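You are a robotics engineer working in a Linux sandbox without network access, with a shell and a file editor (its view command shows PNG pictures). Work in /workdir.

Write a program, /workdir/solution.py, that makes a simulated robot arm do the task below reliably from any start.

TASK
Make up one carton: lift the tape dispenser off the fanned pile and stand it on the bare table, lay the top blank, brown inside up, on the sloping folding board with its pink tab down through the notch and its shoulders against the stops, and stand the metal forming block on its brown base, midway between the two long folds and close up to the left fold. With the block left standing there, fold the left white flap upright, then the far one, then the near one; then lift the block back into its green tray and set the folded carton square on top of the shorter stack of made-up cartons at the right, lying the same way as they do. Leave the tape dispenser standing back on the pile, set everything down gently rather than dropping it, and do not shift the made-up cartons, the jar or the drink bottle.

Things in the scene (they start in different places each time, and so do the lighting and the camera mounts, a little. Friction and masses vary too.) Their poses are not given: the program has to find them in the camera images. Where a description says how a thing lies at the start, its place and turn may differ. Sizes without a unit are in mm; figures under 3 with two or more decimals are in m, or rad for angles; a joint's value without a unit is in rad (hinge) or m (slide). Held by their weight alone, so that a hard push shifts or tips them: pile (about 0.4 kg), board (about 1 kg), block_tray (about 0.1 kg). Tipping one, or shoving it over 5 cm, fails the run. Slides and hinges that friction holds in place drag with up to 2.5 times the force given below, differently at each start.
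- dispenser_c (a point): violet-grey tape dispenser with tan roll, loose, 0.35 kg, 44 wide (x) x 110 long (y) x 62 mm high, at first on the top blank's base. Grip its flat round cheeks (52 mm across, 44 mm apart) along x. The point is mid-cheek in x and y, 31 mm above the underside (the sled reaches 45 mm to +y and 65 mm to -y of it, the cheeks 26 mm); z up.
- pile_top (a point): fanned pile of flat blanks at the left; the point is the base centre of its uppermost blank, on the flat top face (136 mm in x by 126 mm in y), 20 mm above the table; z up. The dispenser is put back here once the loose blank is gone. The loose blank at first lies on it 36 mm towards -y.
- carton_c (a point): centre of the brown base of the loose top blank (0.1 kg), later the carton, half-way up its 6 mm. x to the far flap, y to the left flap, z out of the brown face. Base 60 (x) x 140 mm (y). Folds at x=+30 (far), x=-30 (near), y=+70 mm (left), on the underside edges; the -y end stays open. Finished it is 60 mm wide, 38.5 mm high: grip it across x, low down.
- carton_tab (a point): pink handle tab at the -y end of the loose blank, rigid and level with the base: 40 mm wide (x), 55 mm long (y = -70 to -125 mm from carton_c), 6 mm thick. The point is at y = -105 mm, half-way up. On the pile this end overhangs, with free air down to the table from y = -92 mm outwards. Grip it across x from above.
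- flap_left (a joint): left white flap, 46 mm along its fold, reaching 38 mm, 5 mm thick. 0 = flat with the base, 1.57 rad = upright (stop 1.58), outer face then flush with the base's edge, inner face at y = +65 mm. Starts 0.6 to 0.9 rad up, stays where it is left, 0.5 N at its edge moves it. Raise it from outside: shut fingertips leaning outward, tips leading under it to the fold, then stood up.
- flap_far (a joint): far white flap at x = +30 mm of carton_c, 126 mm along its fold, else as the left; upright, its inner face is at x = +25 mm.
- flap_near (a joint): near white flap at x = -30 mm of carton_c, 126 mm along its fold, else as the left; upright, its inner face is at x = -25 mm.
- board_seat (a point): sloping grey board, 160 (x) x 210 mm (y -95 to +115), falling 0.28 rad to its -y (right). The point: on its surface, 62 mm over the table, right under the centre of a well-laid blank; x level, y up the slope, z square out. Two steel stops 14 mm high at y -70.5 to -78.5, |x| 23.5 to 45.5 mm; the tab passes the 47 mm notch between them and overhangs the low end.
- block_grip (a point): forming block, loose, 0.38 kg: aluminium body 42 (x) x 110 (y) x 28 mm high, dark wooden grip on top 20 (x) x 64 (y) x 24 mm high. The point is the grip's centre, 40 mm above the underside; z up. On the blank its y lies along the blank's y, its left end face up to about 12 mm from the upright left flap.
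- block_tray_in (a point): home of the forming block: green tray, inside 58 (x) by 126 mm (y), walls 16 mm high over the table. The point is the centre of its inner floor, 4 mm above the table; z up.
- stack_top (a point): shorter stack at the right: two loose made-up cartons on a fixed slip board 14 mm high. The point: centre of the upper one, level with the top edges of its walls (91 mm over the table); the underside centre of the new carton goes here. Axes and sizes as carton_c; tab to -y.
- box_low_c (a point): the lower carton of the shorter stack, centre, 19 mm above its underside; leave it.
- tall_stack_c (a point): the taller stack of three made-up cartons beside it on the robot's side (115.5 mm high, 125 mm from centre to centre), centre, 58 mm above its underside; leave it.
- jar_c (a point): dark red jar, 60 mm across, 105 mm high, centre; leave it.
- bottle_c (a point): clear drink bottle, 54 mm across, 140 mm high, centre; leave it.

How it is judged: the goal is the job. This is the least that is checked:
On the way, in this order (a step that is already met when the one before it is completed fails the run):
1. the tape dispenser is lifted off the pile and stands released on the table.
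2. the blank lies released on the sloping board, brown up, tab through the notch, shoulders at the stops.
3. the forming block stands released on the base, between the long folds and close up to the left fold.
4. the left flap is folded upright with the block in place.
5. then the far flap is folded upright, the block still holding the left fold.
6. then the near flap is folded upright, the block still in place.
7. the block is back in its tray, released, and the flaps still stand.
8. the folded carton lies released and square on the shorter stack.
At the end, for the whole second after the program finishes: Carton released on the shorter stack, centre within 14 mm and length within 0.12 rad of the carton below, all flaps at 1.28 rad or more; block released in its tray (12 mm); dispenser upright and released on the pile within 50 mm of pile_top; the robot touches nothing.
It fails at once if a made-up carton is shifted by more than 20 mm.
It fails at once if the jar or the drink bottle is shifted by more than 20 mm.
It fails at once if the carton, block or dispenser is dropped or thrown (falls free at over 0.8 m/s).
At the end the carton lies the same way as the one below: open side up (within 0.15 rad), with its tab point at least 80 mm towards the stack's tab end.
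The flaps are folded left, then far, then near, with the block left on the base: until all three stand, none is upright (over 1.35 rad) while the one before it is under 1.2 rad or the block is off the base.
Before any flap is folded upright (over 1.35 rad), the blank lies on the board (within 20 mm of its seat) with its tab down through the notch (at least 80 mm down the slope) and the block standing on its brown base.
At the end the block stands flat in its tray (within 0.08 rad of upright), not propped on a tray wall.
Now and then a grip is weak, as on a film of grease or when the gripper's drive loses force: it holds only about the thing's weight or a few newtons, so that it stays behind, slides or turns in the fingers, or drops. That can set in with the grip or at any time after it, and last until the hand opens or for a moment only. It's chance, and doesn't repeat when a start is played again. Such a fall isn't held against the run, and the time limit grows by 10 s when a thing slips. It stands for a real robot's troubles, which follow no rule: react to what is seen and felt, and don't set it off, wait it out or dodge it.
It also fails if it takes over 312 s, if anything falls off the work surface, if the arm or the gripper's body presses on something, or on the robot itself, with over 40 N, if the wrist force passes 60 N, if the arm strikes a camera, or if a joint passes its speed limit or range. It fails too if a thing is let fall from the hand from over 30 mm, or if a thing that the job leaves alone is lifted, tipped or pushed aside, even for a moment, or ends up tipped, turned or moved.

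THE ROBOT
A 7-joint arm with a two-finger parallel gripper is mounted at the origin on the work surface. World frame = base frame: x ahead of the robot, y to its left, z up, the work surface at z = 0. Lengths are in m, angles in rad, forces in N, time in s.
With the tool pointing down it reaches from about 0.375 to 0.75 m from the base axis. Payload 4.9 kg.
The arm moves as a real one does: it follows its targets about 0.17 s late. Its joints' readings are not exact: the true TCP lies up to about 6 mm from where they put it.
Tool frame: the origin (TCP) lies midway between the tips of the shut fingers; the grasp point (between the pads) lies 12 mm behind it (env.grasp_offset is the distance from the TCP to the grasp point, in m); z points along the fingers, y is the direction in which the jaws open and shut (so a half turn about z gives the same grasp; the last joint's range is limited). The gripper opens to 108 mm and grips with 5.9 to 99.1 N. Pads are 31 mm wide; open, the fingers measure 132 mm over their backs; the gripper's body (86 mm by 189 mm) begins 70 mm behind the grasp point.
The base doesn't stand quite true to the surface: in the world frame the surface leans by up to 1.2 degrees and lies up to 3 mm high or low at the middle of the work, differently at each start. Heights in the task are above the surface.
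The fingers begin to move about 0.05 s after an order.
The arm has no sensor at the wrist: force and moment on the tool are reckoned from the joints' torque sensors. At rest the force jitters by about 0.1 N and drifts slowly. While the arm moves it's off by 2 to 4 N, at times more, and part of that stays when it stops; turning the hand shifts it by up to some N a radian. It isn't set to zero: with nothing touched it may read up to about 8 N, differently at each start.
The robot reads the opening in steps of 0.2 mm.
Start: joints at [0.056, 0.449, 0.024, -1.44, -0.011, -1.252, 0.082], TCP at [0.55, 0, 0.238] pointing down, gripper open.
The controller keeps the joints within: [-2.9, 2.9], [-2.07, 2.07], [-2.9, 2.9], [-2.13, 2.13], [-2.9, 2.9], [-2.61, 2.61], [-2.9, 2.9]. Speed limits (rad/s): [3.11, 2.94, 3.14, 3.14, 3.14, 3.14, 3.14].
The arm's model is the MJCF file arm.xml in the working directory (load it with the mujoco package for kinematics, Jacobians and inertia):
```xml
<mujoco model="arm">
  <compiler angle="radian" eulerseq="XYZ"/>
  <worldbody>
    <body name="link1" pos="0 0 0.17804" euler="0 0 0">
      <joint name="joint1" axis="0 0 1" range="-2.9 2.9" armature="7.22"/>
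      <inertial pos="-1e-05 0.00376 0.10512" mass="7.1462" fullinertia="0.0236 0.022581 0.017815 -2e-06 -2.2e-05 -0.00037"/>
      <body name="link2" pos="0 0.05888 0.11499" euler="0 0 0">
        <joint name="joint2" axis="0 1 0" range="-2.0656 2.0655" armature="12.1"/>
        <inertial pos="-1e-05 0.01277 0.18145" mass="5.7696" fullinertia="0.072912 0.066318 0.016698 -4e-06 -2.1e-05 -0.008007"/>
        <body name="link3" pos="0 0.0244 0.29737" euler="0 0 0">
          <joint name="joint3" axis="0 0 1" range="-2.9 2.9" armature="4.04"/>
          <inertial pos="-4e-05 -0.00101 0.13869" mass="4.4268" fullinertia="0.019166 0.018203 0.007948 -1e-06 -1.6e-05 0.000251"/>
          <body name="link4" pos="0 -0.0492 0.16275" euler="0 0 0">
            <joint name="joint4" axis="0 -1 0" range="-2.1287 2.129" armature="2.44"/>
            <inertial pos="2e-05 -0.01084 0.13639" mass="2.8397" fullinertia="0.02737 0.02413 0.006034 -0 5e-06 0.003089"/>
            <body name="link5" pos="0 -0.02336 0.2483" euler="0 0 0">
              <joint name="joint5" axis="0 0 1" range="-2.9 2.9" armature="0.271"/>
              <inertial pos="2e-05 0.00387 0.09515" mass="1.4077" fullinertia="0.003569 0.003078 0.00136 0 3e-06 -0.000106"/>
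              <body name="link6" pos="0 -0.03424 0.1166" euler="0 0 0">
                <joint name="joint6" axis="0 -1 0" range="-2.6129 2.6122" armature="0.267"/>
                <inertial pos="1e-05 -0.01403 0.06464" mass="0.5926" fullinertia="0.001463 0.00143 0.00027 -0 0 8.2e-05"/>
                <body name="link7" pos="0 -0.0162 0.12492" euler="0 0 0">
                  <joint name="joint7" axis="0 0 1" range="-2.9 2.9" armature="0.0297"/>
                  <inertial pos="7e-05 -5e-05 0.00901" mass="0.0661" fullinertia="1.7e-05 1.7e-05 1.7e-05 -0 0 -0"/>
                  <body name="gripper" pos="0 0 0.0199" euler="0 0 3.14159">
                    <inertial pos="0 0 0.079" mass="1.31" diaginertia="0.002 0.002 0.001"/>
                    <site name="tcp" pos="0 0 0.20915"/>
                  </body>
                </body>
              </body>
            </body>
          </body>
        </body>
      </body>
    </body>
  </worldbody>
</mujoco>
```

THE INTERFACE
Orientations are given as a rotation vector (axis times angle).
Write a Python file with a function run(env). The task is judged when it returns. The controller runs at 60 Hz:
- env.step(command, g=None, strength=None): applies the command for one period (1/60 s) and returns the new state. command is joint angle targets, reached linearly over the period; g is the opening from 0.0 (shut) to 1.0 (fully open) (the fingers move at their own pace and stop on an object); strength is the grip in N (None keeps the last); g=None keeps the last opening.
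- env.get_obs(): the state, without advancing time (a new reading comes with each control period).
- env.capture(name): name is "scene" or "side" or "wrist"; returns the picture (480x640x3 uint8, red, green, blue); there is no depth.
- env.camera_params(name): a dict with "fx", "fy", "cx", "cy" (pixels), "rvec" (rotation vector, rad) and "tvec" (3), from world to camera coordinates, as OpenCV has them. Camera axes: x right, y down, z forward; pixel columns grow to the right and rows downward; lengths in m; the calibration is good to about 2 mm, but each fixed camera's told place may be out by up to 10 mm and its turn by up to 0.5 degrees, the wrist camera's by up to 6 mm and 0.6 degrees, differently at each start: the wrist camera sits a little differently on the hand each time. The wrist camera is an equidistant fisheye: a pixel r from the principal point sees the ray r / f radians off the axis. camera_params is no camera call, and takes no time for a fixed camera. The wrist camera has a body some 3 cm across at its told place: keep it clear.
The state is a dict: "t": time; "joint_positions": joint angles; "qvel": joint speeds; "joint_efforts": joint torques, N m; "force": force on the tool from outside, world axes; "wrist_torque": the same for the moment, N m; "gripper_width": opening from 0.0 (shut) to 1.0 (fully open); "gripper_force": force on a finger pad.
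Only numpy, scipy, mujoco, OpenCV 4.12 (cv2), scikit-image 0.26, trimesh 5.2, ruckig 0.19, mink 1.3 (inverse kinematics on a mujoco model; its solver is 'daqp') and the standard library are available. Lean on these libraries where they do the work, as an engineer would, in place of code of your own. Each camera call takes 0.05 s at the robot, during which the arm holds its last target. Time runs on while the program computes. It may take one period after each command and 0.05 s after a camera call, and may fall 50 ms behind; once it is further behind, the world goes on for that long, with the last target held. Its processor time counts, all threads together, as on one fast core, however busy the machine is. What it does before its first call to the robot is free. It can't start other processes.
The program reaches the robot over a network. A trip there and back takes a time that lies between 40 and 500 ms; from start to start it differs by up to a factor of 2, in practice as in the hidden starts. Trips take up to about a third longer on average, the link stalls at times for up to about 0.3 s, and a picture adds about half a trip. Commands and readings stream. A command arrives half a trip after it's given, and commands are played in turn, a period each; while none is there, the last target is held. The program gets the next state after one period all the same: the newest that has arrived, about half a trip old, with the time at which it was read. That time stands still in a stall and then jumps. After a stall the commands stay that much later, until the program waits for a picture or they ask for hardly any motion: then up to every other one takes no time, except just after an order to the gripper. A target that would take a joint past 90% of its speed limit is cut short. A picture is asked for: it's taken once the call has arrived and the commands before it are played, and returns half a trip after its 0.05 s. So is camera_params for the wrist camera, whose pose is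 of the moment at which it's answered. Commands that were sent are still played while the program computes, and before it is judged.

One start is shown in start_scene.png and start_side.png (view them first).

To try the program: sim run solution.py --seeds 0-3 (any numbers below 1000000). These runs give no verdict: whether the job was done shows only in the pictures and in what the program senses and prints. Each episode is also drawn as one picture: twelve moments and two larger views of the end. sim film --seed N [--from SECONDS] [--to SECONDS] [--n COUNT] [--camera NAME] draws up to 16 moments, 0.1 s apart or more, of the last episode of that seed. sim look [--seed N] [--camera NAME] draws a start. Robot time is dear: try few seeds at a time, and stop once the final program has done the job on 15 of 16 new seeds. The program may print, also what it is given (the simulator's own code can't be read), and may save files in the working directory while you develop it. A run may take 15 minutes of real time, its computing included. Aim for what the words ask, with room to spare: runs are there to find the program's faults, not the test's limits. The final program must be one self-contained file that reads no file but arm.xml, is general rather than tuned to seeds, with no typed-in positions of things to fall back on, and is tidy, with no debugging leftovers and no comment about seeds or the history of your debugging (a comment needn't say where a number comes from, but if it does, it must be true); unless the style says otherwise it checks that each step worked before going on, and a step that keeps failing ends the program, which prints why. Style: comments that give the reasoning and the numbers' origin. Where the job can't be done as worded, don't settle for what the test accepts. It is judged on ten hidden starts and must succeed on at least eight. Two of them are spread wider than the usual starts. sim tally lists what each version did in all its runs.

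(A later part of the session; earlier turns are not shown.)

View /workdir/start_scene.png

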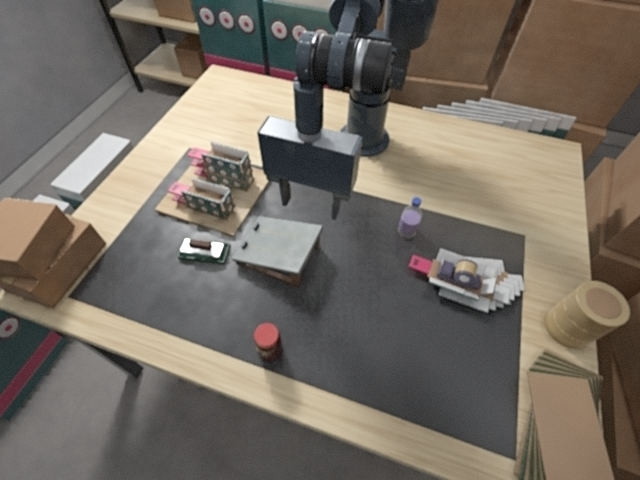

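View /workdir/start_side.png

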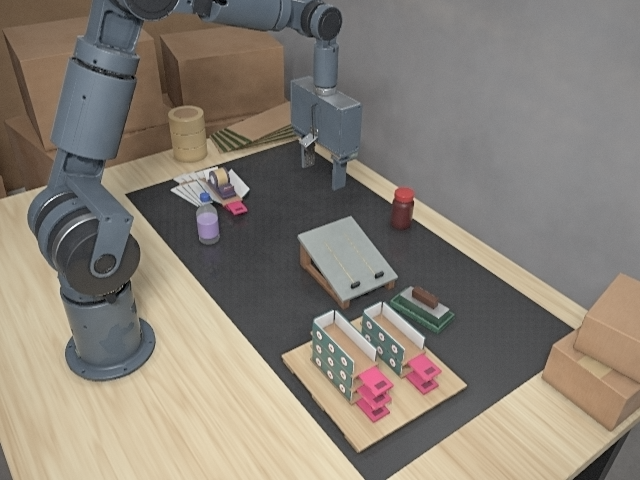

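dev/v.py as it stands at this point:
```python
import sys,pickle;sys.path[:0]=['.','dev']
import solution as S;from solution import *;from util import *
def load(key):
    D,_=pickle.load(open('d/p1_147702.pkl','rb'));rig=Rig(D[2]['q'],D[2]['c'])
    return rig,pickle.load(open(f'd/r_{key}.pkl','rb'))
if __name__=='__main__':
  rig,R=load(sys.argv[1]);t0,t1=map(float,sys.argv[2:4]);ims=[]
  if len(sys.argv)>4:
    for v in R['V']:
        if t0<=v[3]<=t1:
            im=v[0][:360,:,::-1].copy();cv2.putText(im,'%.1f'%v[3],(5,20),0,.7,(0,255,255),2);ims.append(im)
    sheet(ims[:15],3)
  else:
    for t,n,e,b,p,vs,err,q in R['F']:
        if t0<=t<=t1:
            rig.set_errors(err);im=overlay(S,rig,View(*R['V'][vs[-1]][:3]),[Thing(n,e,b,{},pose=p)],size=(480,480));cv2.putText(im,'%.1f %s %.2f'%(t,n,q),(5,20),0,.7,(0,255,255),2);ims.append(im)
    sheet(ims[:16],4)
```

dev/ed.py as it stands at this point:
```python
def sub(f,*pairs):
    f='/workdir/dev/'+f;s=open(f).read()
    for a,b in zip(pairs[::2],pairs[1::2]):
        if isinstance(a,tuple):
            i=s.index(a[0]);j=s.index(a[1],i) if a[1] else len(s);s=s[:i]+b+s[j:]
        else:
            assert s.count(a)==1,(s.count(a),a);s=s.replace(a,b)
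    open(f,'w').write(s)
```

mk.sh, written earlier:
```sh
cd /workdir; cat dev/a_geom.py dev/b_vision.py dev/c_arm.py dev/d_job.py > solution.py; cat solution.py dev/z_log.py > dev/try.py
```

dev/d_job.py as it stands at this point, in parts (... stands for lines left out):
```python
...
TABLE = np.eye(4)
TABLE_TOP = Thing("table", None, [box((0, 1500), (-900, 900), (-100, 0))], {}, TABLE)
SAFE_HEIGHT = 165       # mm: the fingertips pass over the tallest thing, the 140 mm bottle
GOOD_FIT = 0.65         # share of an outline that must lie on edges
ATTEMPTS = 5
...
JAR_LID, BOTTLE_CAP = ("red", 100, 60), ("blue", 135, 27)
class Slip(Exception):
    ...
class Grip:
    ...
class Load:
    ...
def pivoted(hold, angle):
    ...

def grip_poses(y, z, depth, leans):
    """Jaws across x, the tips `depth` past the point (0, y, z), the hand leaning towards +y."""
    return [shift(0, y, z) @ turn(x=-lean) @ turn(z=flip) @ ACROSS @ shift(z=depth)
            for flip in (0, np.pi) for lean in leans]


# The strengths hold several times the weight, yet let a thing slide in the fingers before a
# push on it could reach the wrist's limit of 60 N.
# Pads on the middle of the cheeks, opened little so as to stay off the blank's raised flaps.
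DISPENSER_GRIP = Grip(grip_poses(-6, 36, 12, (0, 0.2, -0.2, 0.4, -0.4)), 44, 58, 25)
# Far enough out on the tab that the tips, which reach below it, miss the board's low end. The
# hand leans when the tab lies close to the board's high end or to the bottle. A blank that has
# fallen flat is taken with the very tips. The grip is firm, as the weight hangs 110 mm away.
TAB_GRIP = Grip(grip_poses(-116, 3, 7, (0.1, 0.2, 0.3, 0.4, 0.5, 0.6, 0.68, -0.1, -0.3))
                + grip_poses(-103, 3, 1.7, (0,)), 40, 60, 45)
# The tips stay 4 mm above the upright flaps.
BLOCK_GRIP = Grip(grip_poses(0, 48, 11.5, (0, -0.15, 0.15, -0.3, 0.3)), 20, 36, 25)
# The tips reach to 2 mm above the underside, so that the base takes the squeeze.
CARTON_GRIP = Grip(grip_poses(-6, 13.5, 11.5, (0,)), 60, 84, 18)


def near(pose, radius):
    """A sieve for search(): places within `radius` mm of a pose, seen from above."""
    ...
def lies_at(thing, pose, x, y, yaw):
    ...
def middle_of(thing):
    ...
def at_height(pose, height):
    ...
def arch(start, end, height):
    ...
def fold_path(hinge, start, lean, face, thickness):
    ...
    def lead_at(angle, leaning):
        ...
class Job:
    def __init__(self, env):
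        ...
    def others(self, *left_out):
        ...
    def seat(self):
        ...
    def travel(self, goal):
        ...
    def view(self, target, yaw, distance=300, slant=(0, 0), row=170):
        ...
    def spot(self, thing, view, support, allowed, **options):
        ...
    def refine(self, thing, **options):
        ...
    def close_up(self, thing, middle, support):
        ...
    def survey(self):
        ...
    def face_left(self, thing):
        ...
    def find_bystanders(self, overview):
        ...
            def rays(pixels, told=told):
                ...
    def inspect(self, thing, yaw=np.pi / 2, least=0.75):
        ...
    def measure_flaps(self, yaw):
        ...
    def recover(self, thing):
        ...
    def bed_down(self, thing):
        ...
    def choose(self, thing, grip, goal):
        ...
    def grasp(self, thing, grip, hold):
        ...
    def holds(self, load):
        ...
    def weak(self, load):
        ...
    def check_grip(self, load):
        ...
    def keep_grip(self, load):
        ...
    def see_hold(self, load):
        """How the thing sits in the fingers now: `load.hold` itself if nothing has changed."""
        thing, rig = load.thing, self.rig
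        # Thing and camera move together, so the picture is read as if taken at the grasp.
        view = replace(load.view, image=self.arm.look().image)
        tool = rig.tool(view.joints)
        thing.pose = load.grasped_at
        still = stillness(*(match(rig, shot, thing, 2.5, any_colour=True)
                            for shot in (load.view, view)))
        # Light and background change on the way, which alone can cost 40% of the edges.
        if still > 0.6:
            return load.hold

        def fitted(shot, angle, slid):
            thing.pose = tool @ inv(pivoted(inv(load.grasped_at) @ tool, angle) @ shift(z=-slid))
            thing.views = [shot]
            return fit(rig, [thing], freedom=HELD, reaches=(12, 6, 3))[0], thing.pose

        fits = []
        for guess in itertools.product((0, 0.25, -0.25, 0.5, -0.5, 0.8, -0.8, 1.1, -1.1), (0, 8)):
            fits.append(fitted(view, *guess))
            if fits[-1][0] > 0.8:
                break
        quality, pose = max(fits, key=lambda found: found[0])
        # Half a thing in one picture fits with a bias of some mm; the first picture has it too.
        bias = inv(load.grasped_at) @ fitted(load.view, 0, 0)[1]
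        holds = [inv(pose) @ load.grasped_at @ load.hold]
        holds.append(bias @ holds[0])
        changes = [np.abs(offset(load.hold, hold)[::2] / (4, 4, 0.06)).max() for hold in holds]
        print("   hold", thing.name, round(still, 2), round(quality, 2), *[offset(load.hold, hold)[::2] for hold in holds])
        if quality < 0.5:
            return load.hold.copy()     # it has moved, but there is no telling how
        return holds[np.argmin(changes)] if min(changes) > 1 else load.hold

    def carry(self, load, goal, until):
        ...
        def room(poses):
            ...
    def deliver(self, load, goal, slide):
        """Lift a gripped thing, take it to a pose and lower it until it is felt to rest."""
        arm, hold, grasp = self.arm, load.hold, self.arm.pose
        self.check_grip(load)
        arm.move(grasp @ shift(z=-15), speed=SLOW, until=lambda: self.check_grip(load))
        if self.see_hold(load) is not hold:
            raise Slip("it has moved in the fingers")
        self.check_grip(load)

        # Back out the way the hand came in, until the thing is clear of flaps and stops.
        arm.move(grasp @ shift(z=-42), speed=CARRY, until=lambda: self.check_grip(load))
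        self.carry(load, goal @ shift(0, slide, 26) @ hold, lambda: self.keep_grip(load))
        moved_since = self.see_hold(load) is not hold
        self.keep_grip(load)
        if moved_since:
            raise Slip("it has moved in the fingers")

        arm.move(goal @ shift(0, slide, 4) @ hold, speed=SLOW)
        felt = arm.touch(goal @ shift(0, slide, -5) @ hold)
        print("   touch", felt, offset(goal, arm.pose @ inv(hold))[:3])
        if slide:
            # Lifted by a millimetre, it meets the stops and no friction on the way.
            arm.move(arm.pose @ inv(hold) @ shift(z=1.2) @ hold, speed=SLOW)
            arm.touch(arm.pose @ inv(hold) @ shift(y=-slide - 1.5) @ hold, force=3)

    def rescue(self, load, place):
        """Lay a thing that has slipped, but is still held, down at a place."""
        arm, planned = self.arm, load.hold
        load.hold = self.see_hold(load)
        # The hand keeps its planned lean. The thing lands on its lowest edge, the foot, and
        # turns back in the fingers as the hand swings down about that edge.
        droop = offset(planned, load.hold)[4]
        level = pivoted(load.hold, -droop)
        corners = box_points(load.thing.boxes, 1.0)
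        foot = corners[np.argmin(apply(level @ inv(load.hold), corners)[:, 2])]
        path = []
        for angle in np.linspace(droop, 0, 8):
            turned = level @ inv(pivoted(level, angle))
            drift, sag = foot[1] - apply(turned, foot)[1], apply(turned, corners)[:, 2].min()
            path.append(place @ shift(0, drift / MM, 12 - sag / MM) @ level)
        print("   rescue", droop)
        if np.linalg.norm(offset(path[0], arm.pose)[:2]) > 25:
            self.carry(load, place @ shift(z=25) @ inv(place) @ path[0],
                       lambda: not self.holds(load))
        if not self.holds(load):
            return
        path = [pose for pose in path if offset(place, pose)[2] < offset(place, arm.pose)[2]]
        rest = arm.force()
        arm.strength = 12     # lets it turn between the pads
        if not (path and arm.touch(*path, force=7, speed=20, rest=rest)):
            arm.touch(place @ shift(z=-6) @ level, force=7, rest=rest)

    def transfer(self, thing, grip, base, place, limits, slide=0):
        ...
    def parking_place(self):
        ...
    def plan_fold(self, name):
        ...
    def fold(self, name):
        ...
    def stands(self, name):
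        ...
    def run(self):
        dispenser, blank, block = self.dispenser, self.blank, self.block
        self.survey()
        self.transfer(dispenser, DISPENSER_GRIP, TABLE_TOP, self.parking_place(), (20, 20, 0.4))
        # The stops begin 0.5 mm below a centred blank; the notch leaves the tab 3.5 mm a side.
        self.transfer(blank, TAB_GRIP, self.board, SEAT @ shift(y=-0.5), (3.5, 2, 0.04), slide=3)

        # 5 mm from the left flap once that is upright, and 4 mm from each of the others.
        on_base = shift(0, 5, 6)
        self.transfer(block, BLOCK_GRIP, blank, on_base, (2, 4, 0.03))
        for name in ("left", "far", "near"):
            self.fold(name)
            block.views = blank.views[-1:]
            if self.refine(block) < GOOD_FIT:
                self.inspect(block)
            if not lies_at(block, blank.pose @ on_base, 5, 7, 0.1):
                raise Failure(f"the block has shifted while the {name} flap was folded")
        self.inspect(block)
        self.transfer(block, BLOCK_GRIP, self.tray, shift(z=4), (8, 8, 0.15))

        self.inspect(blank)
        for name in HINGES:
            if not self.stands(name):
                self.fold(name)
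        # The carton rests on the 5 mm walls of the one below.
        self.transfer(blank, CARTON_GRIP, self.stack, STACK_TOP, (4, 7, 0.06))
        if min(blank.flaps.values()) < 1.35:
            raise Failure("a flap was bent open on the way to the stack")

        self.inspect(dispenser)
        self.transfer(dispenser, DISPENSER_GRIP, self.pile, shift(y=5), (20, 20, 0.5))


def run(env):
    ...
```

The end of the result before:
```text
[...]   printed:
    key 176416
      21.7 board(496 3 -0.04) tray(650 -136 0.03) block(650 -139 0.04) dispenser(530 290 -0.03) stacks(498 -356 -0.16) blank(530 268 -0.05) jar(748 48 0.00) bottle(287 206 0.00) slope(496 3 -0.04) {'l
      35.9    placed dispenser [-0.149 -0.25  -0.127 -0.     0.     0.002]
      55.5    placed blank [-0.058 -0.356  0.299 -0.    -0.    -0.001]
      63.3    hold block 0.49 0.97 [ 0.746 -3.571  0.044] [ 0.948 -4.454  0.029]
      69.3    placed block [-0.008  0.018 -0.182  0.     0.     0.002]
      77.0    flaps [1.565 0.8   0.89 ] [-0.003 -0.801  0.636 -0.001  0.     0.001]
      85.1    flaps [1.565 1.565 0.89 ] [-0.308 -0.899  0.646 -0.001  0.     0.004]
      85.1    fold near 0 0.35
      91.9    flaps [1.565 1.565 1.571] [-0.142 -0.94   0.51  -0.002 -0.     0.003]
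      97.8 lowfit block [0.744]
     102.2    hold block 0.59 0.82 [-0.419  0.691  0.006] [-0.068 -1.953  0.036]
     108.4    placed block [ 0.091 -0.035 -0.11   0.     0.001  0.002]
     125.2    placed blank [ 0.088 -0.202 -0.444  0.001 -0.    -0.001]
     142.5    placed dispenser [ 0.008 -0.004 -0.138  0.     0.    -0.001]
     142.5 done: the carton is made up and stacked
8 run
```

```bash
cd /workdir; cat > dev/pairs.py <<'E'
import sys;sys.path[:0]=['.','dev']
from v import *
ims=[]
for k,tt in((177500,62.9),(177500,103.8),(177369,99.5),(188554,64.2),(220446,63.1),(157366,60.6),(180844,70.9),(220446,107.4)):
    rig,R=load(k)
    a=[e[2] for e in R['EV'] if e[0]=='deliver' and e[2]<tt][-1]
    v0=[v for v in R['V'] if v[3]<=a][-1];v1=min(R['V'],key=lambda v:abs(v[3]-tt))
    for v in(v0,v1):
        im=cv2.resize(v[0][160:320,190:350,::-1],None,fx=3,fy=3,interpolation=cv2.INTER_CUBIC);im[::60,::3]=(0,255,255);im[::3,::60]=(0,255,255);ims.append(im)
sheet(ims,4)
E
python dev/pairs.py
```

View /workdir/m.png

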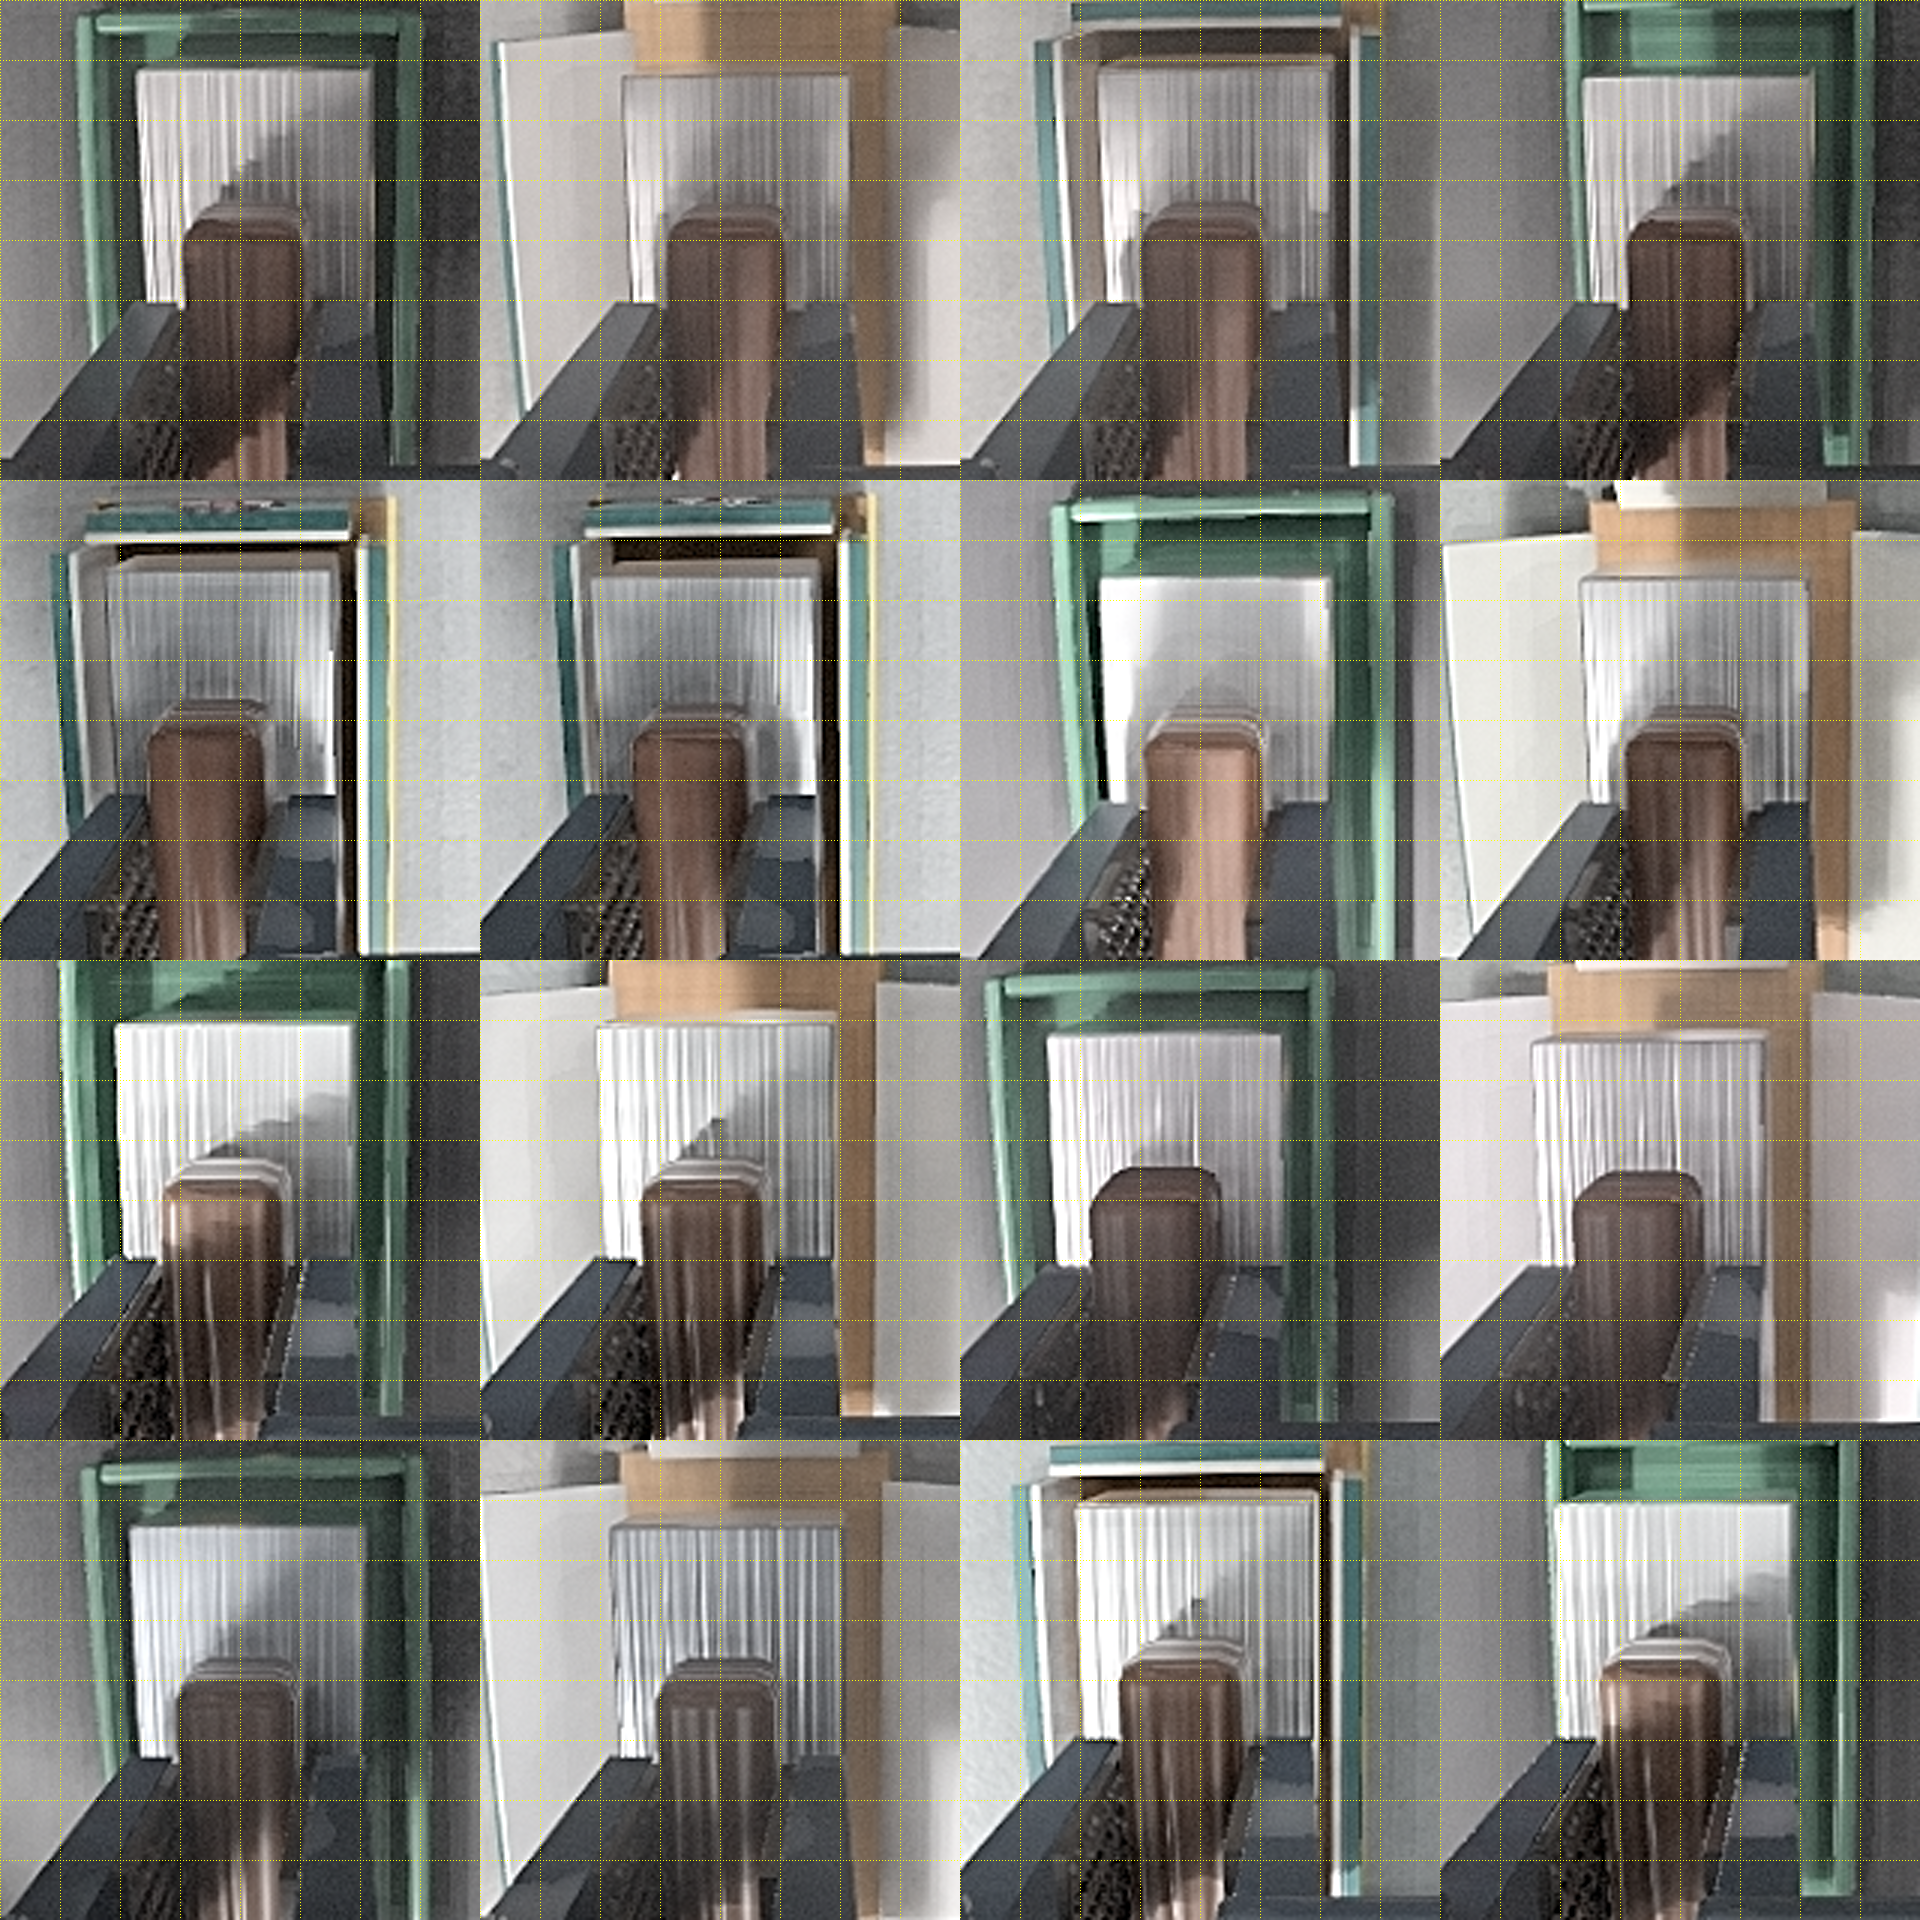

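```bash
cd /workdir/dev; python - <<'E'
from ed import sub
sub('d_job.py',('        holds = [inv(pose)','    def carry'),'''        hold = inv(pose) @ load.grasped_at @ load.hold
        # Only as much of a change is believed as shows both with and without that bias.
        change = np.median([np.zeros(6), offset(load.hold, hold), offset(load.hold, bias @ hold)],
                           axis=0)
        print("   hold", thing.name, round(still, 2), round(quality, 2), change[::2])
        return load.hold @ nudge(change)

    def check_hold(self, load, slack):
        """See that the thing has moved less than `slack` mm in the fingers. Returns its sag."""
        hold = self.see_hold(load)
        if hold is None:
            raise Slip("it is not seen in the fingers as it was")
        corners = box_points(load.thing.boxes, 1.0)
        moves = (apply(load.hold @ inv(hold), corners) - corners) / MM
        if np.abs(moves).max() > slack:
            raise Slip(f"it has moved {np.abs(moves).max():.0f} mm in the fingers")
        return max(0, -moves[:, 2].min())

''','''        # Half a thing in one''','''        if quality < 0.5:
            return None
        # Half a thing in one''','"""How the thing sits in the fingers now: `load.hold` itself if nothing has changed."""','"""The hold as the camera sees it now; None if it has changed and there is no telling how."""',
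'''        if self.see_hold(load) is not hold:
            raise Slip("it has moved in the fingers")
''','''        self.check_hold(load, slack=5)
''',('        moved_since =','        felt = arm.touch(goal'),'''        # Here the background is new and the fit less sure; a small sag only costs a longer creep.
        sag = self.check_hold(load, slack=7 if slide else 13)
        self.keep_grip(load)

        arm.move(goal @ shift(0, slide, 4 + sag) @ hold, speed=SLOW)
''','''        load.hold = self.see_hold(load)
''','''        hold = self.see_hold(load)
        load.hold = planned if hold is None else hold
''',('# The strengths hold','# Pads on'),'''# The strengths (N) are about ten times the weights: at 25 N the block was seen to creep.
''','44, 58, 25)','44, 58, 35)','20, 36, 25)','20, 36, 40)',
'''# The tips stay 4 mm above the upright flaps.
BLOCK_GRIP = Grip(grip_poses(0, 48, 11.5, (0, -0.15, 0.15, -0.3, 0.3)), 20, 36, 40)''','''# The block is taken deep on its grip, but out of the carton with the tips 3 mm over the flaps.
BLOCK_GRIP = Grip(grip_poses(0, 43, 11, (0, -0.15, 0.15)), 20, 36, 40)
HIGH_BLOCK_GRIP = Grip(grip_poses(0, 47, 11.5, (0, -0.1, 0.1)), 20, 36, 40)''','self.transfer(block, BLOCK_GRIP, self.tray','self.transfer(block, HIGH_BLOCK_GRIP, self.tray')
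E
cd ..; sh dev/mk.sh; cat > dev/show.sh <<'E'
grep -v -E "touch True|fold (left|far|near) 0 0.|drawn|fit \[|printed:|flaps \[1.5[0-9]* +(0\.|1.5[0-9]* +0\.)" $* | cut -c1-190
E
i=0; for P in '{1:.4,2:.3,3:.3,4:.3}' '{1:.8,2:.6,3:.6,4:.8}' '{2:.45,3:.8,4:1.2}' '{3:.45,4:.5,5:.5}'; do (cat dev/try.py dev/hook.py; echo "PLAN=$P") > dev/drop.py; sim run dev/drop.py --seeds $((13+i)) | sh dev/show.sh; i=$((i+1)); done
```

```text
UNDEFINED side
ATTR? SPREAD
long 1165
long 1304
long 1317
seed 13: ran (85.44 s, 3.07 s of it while the program computed)
  peaks (forces smoothed over 0.04 s; joint_speed as a share of its limit): {'wrist_N': 9.5, 'joint_speed': 0.48}
    key 151807
      20.9 board(520 -23 0.13) tray(701 -157 0.19) block(701 -155 -2.98) dispenser(527 393 -0.16) stacks(504 -335 -0.10) blank(521 368 -0.19) jar(794 -38 0.00) bottle(339 247 0.00) slope(520
      28.8    hold dispenser 0.6 0.98 [ 0.    -0.526 -0.   ]
      37.4    placed dispenser [-0.256 -0.469 -0.041  0.     0.001  0.003]
      42.7 INJECT drop blank
      43.0 the blank slipped: it has fallen from the fingers
      48.0    placed blank [  49.399  362.794 -147.237   -0.279   -0.048   -0.314]
      66.9    placed blank [-0.315 -0.304  0.313 -0.    -0.    -0.   ]
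      72.5 INJECT drop block
      72.7 the block slipped: it has fallen from the fingers
      75.9 lowfit block [0.352]
      79.9 lowfit block [0.541]
      81.9 lowfit block [0.586]
      81.9    recover [0.63] 0.5862068965517241 [528.349 -84.111  20.572   0.297   0.016   0.095]
      83.8 stopped: a move leads out of the arm's reach
1 run
seed 14: ran (59.19 s, 2.71 s of it while the program computed)
  peaks (forces smoothed over 0.04 s; joint_speed as a share of its limit): {'wrist_N': 9.11, 'joint_speed': 0.47}
    key 180844
      21.2 board(441 -83 0.19) tray(639 -209 -3.12) block(639 -208 -3.14) dispenser(576 302 0.19) stacks(517 -371 0.16) blank(579 283 0.24) jar(802 48 0.00) bottle(312 229 0.00) slope(441 -8
      35.6    placed dispenser [ 0.087 -0.164 -0.131 -0.     0.    -0.001]
      41.5 INJECT drop blank
      41.8 the blank slipped: it has fallen from the fingers
      45.1 lowfit blank [0.433]
      51.2    recover [1.0, 1.0, 1.0] 0.8700440528634361 [540.53  181.591  14.827   0.113   0.01    0.227]
      55.2    placed blank [ 147.515  219.481 -111.848   -0.168    0.005    0.036]
      57.8 stopped: there is no room to grip the blank
1 run
seed 15: ran (209.12 s, 3.76 s of it while the program computed)
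  peaks (forces smoothed over 0.04 s; joint_speed as a share of its limit): {'wrist_N': 15.49, 'joint_speed': 0.48}
    key 157366
      20.5 board(596 -16 0.01) tray(659 -244 3.13) block(663 -241 -0.02) dispenser(515 296 -0.25) stacks(504 -375 -0.10) blank(508 272 -0.29) jar(721 29 0.00) bottle(309 239 0.00) slope(596 
      36.8    placed dispenser [ 0.204  0.068 -0.009  0.     0.     0.004]
      40.0 lowfit blank [0.639]
      53.5    placed blank [-0.56  -0.555  0.209 -0.    -0.001  0.   ]
      58.9 INJECT drop block
      59.2 the block slipped: it has fallen from the fingers
      62.2 lowfit block [0.796]
      67.8    recover [1.0, 1.0, 0.51] 1.0 [ 656.858 -217.084   10.793    0.142   -0.      -0.026]
      67.8    placed block [  59.077 -212.033    0.742   -0.139   -0.006   -0.039]
      73.3 the block slipped: the fingers have lost force
      73.5    rescue -1.5040389444259048e-49
      77.4    placed block [  58.752 -211.886    0.192   -0.138   -0.004   -0.039]
      81.5    hold block 0.31 1.0 [  0.833 -14.772   0.012]
      81.5 the block slipped: it has moved 15 mm in the fingers
      81.7    hold block 0.31 0.98 [  0.8   -14.615   0.012]
      81.7    rescue 0.012458126430447115
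      85.4    placed block [  58.708 -212.942    0.179   -0.138   -0.004   -0.039]
      89.6    hold block 0.08 1.0 [  2.062 -14.667   0.023]
      89.6 the block slipped: it has moved 16 mm in the fingers
      89.8    hold block 0.08 1.0 [  2.055 -14.78    0.023]
      89.8    rescue 0.023366915849334022
      93.5    placed block [  58.606 -215.617    0.454   -0.138   -0.004   -0.04 ]
     100.4    hold block 0.56 1.0 [ 0.584 -1.433  0.034]
     106.9    placed block [ 0.071 -0.679 -0.209  0.     0.     0.002]
     129.6    flaps [1.565 1.565 1.571] [ 0.236 -1.263  0.469 -0.002 -0.004 -0.002]
     135.3 lowfit block [0.744]
     137.9 INJECT drop block
     138.1 the block slipped: it has fallen from the fingers
     140.7 lowfit block [0.222]
     146.2    recover [0.99, 0.99, 0.67] 0.9900332225913622 [ 664.612 -168.303   13.845   -0.262    0.042    0.283]
     146.2    placed block [ 4.478 75.293  9.394 -0.262  0.041  0.297]
     160.6    placed block [ 0.268  0.49  -0.193  0.     0.     0.002]
     168.4 INJECT drop blank
     168.7 the blank slipped: it has fallen from the fingers
     171.4 lowfit blank [0.168]
     177.2    recover [1.0, 0.66] 0.9717514124293786 [ 534.658 -247.212   42.389   -0.648   -0.055    0.169]
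     177.2    placed blank [ 13.829 135.62  -48.384  -0.645  -0.095   0.288]
     191.5    placed blank [-0.111  0.597 -0.429  0.001 -0.    -0.002]
     207.7    placed dispenser [ 0.255 -0.104 -0.111  0.     0.    -0.   ]
     207.7 done: the carton is made up and stacked
1 run
seed 16: ran (124.64 s, 4.19 s of it while the program computed)
  peaks (forces smoothed over 0.04 s; joint_speed as a share of its limit): {'wrist_N': 15.46, 'joint_speed': 0.59}
    key 176416
      21.7 board(496 3 -0.04) tray(650 -136 0.03) block(650 -139 0.04) dispenser(530 290 -0.03) stacks(498 -356 -0.16) blank(530 267 -0.05) jar(748 48 0.00) bottle(287 206 0.00) slope(496 3 
      35.8    placed dispenser [-0.129 -0.286 -0.11  -0.     0.     0.003]
      44.0    hold blank 0.58 1.0 [ 0.065 -0.007  0.008]
      53.9    placed blank [-0.054 -0.364  0.304 -0.    -0.    -0.   ]
      61.6    hold block 0.59 0.95 [ 0.869 -2.541  0.017]
      68.4    placed block [ 0.013 -0.114 -0.224  0.     0.     0.002]
      91.5    flaps [1.55  1.565 1.571] [-0.386 -1.117  0.314 -0.001 -0.     0.004]
      97.3 lowfit block [0.744]
      99.8 INJECT drop block
     100.1 the block slipped: it has fallen from the fingers
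     103.0 lowfit block [0.531]
     106.9 lowfit block [0.556]
     109.0 lowfit block [0.581]
     109.0    recover [0.57] 0.5814814814814815 [495.628 -58.669  24.941   0.333  -0.102  -0.053]
     113.8 lowfit block [0.506]
     116.1 lowfit block [0.385]
     116.1    recover [0.64] 0.3849056603773585 [495.203 -32.509  85.281  -0.166  -0.523   3.018]
     121.1 lowfit block [0.391]
     123.2 lowfit block [0.484]
     123.2    recover [0.73, 0.62] 0.4843205574912892 [499.509 -59.396  35.35    0.58   -0.081  -0.164]
     123.2 stopped: the block is lost, or lies so that it cannot be gripped
1 run
```

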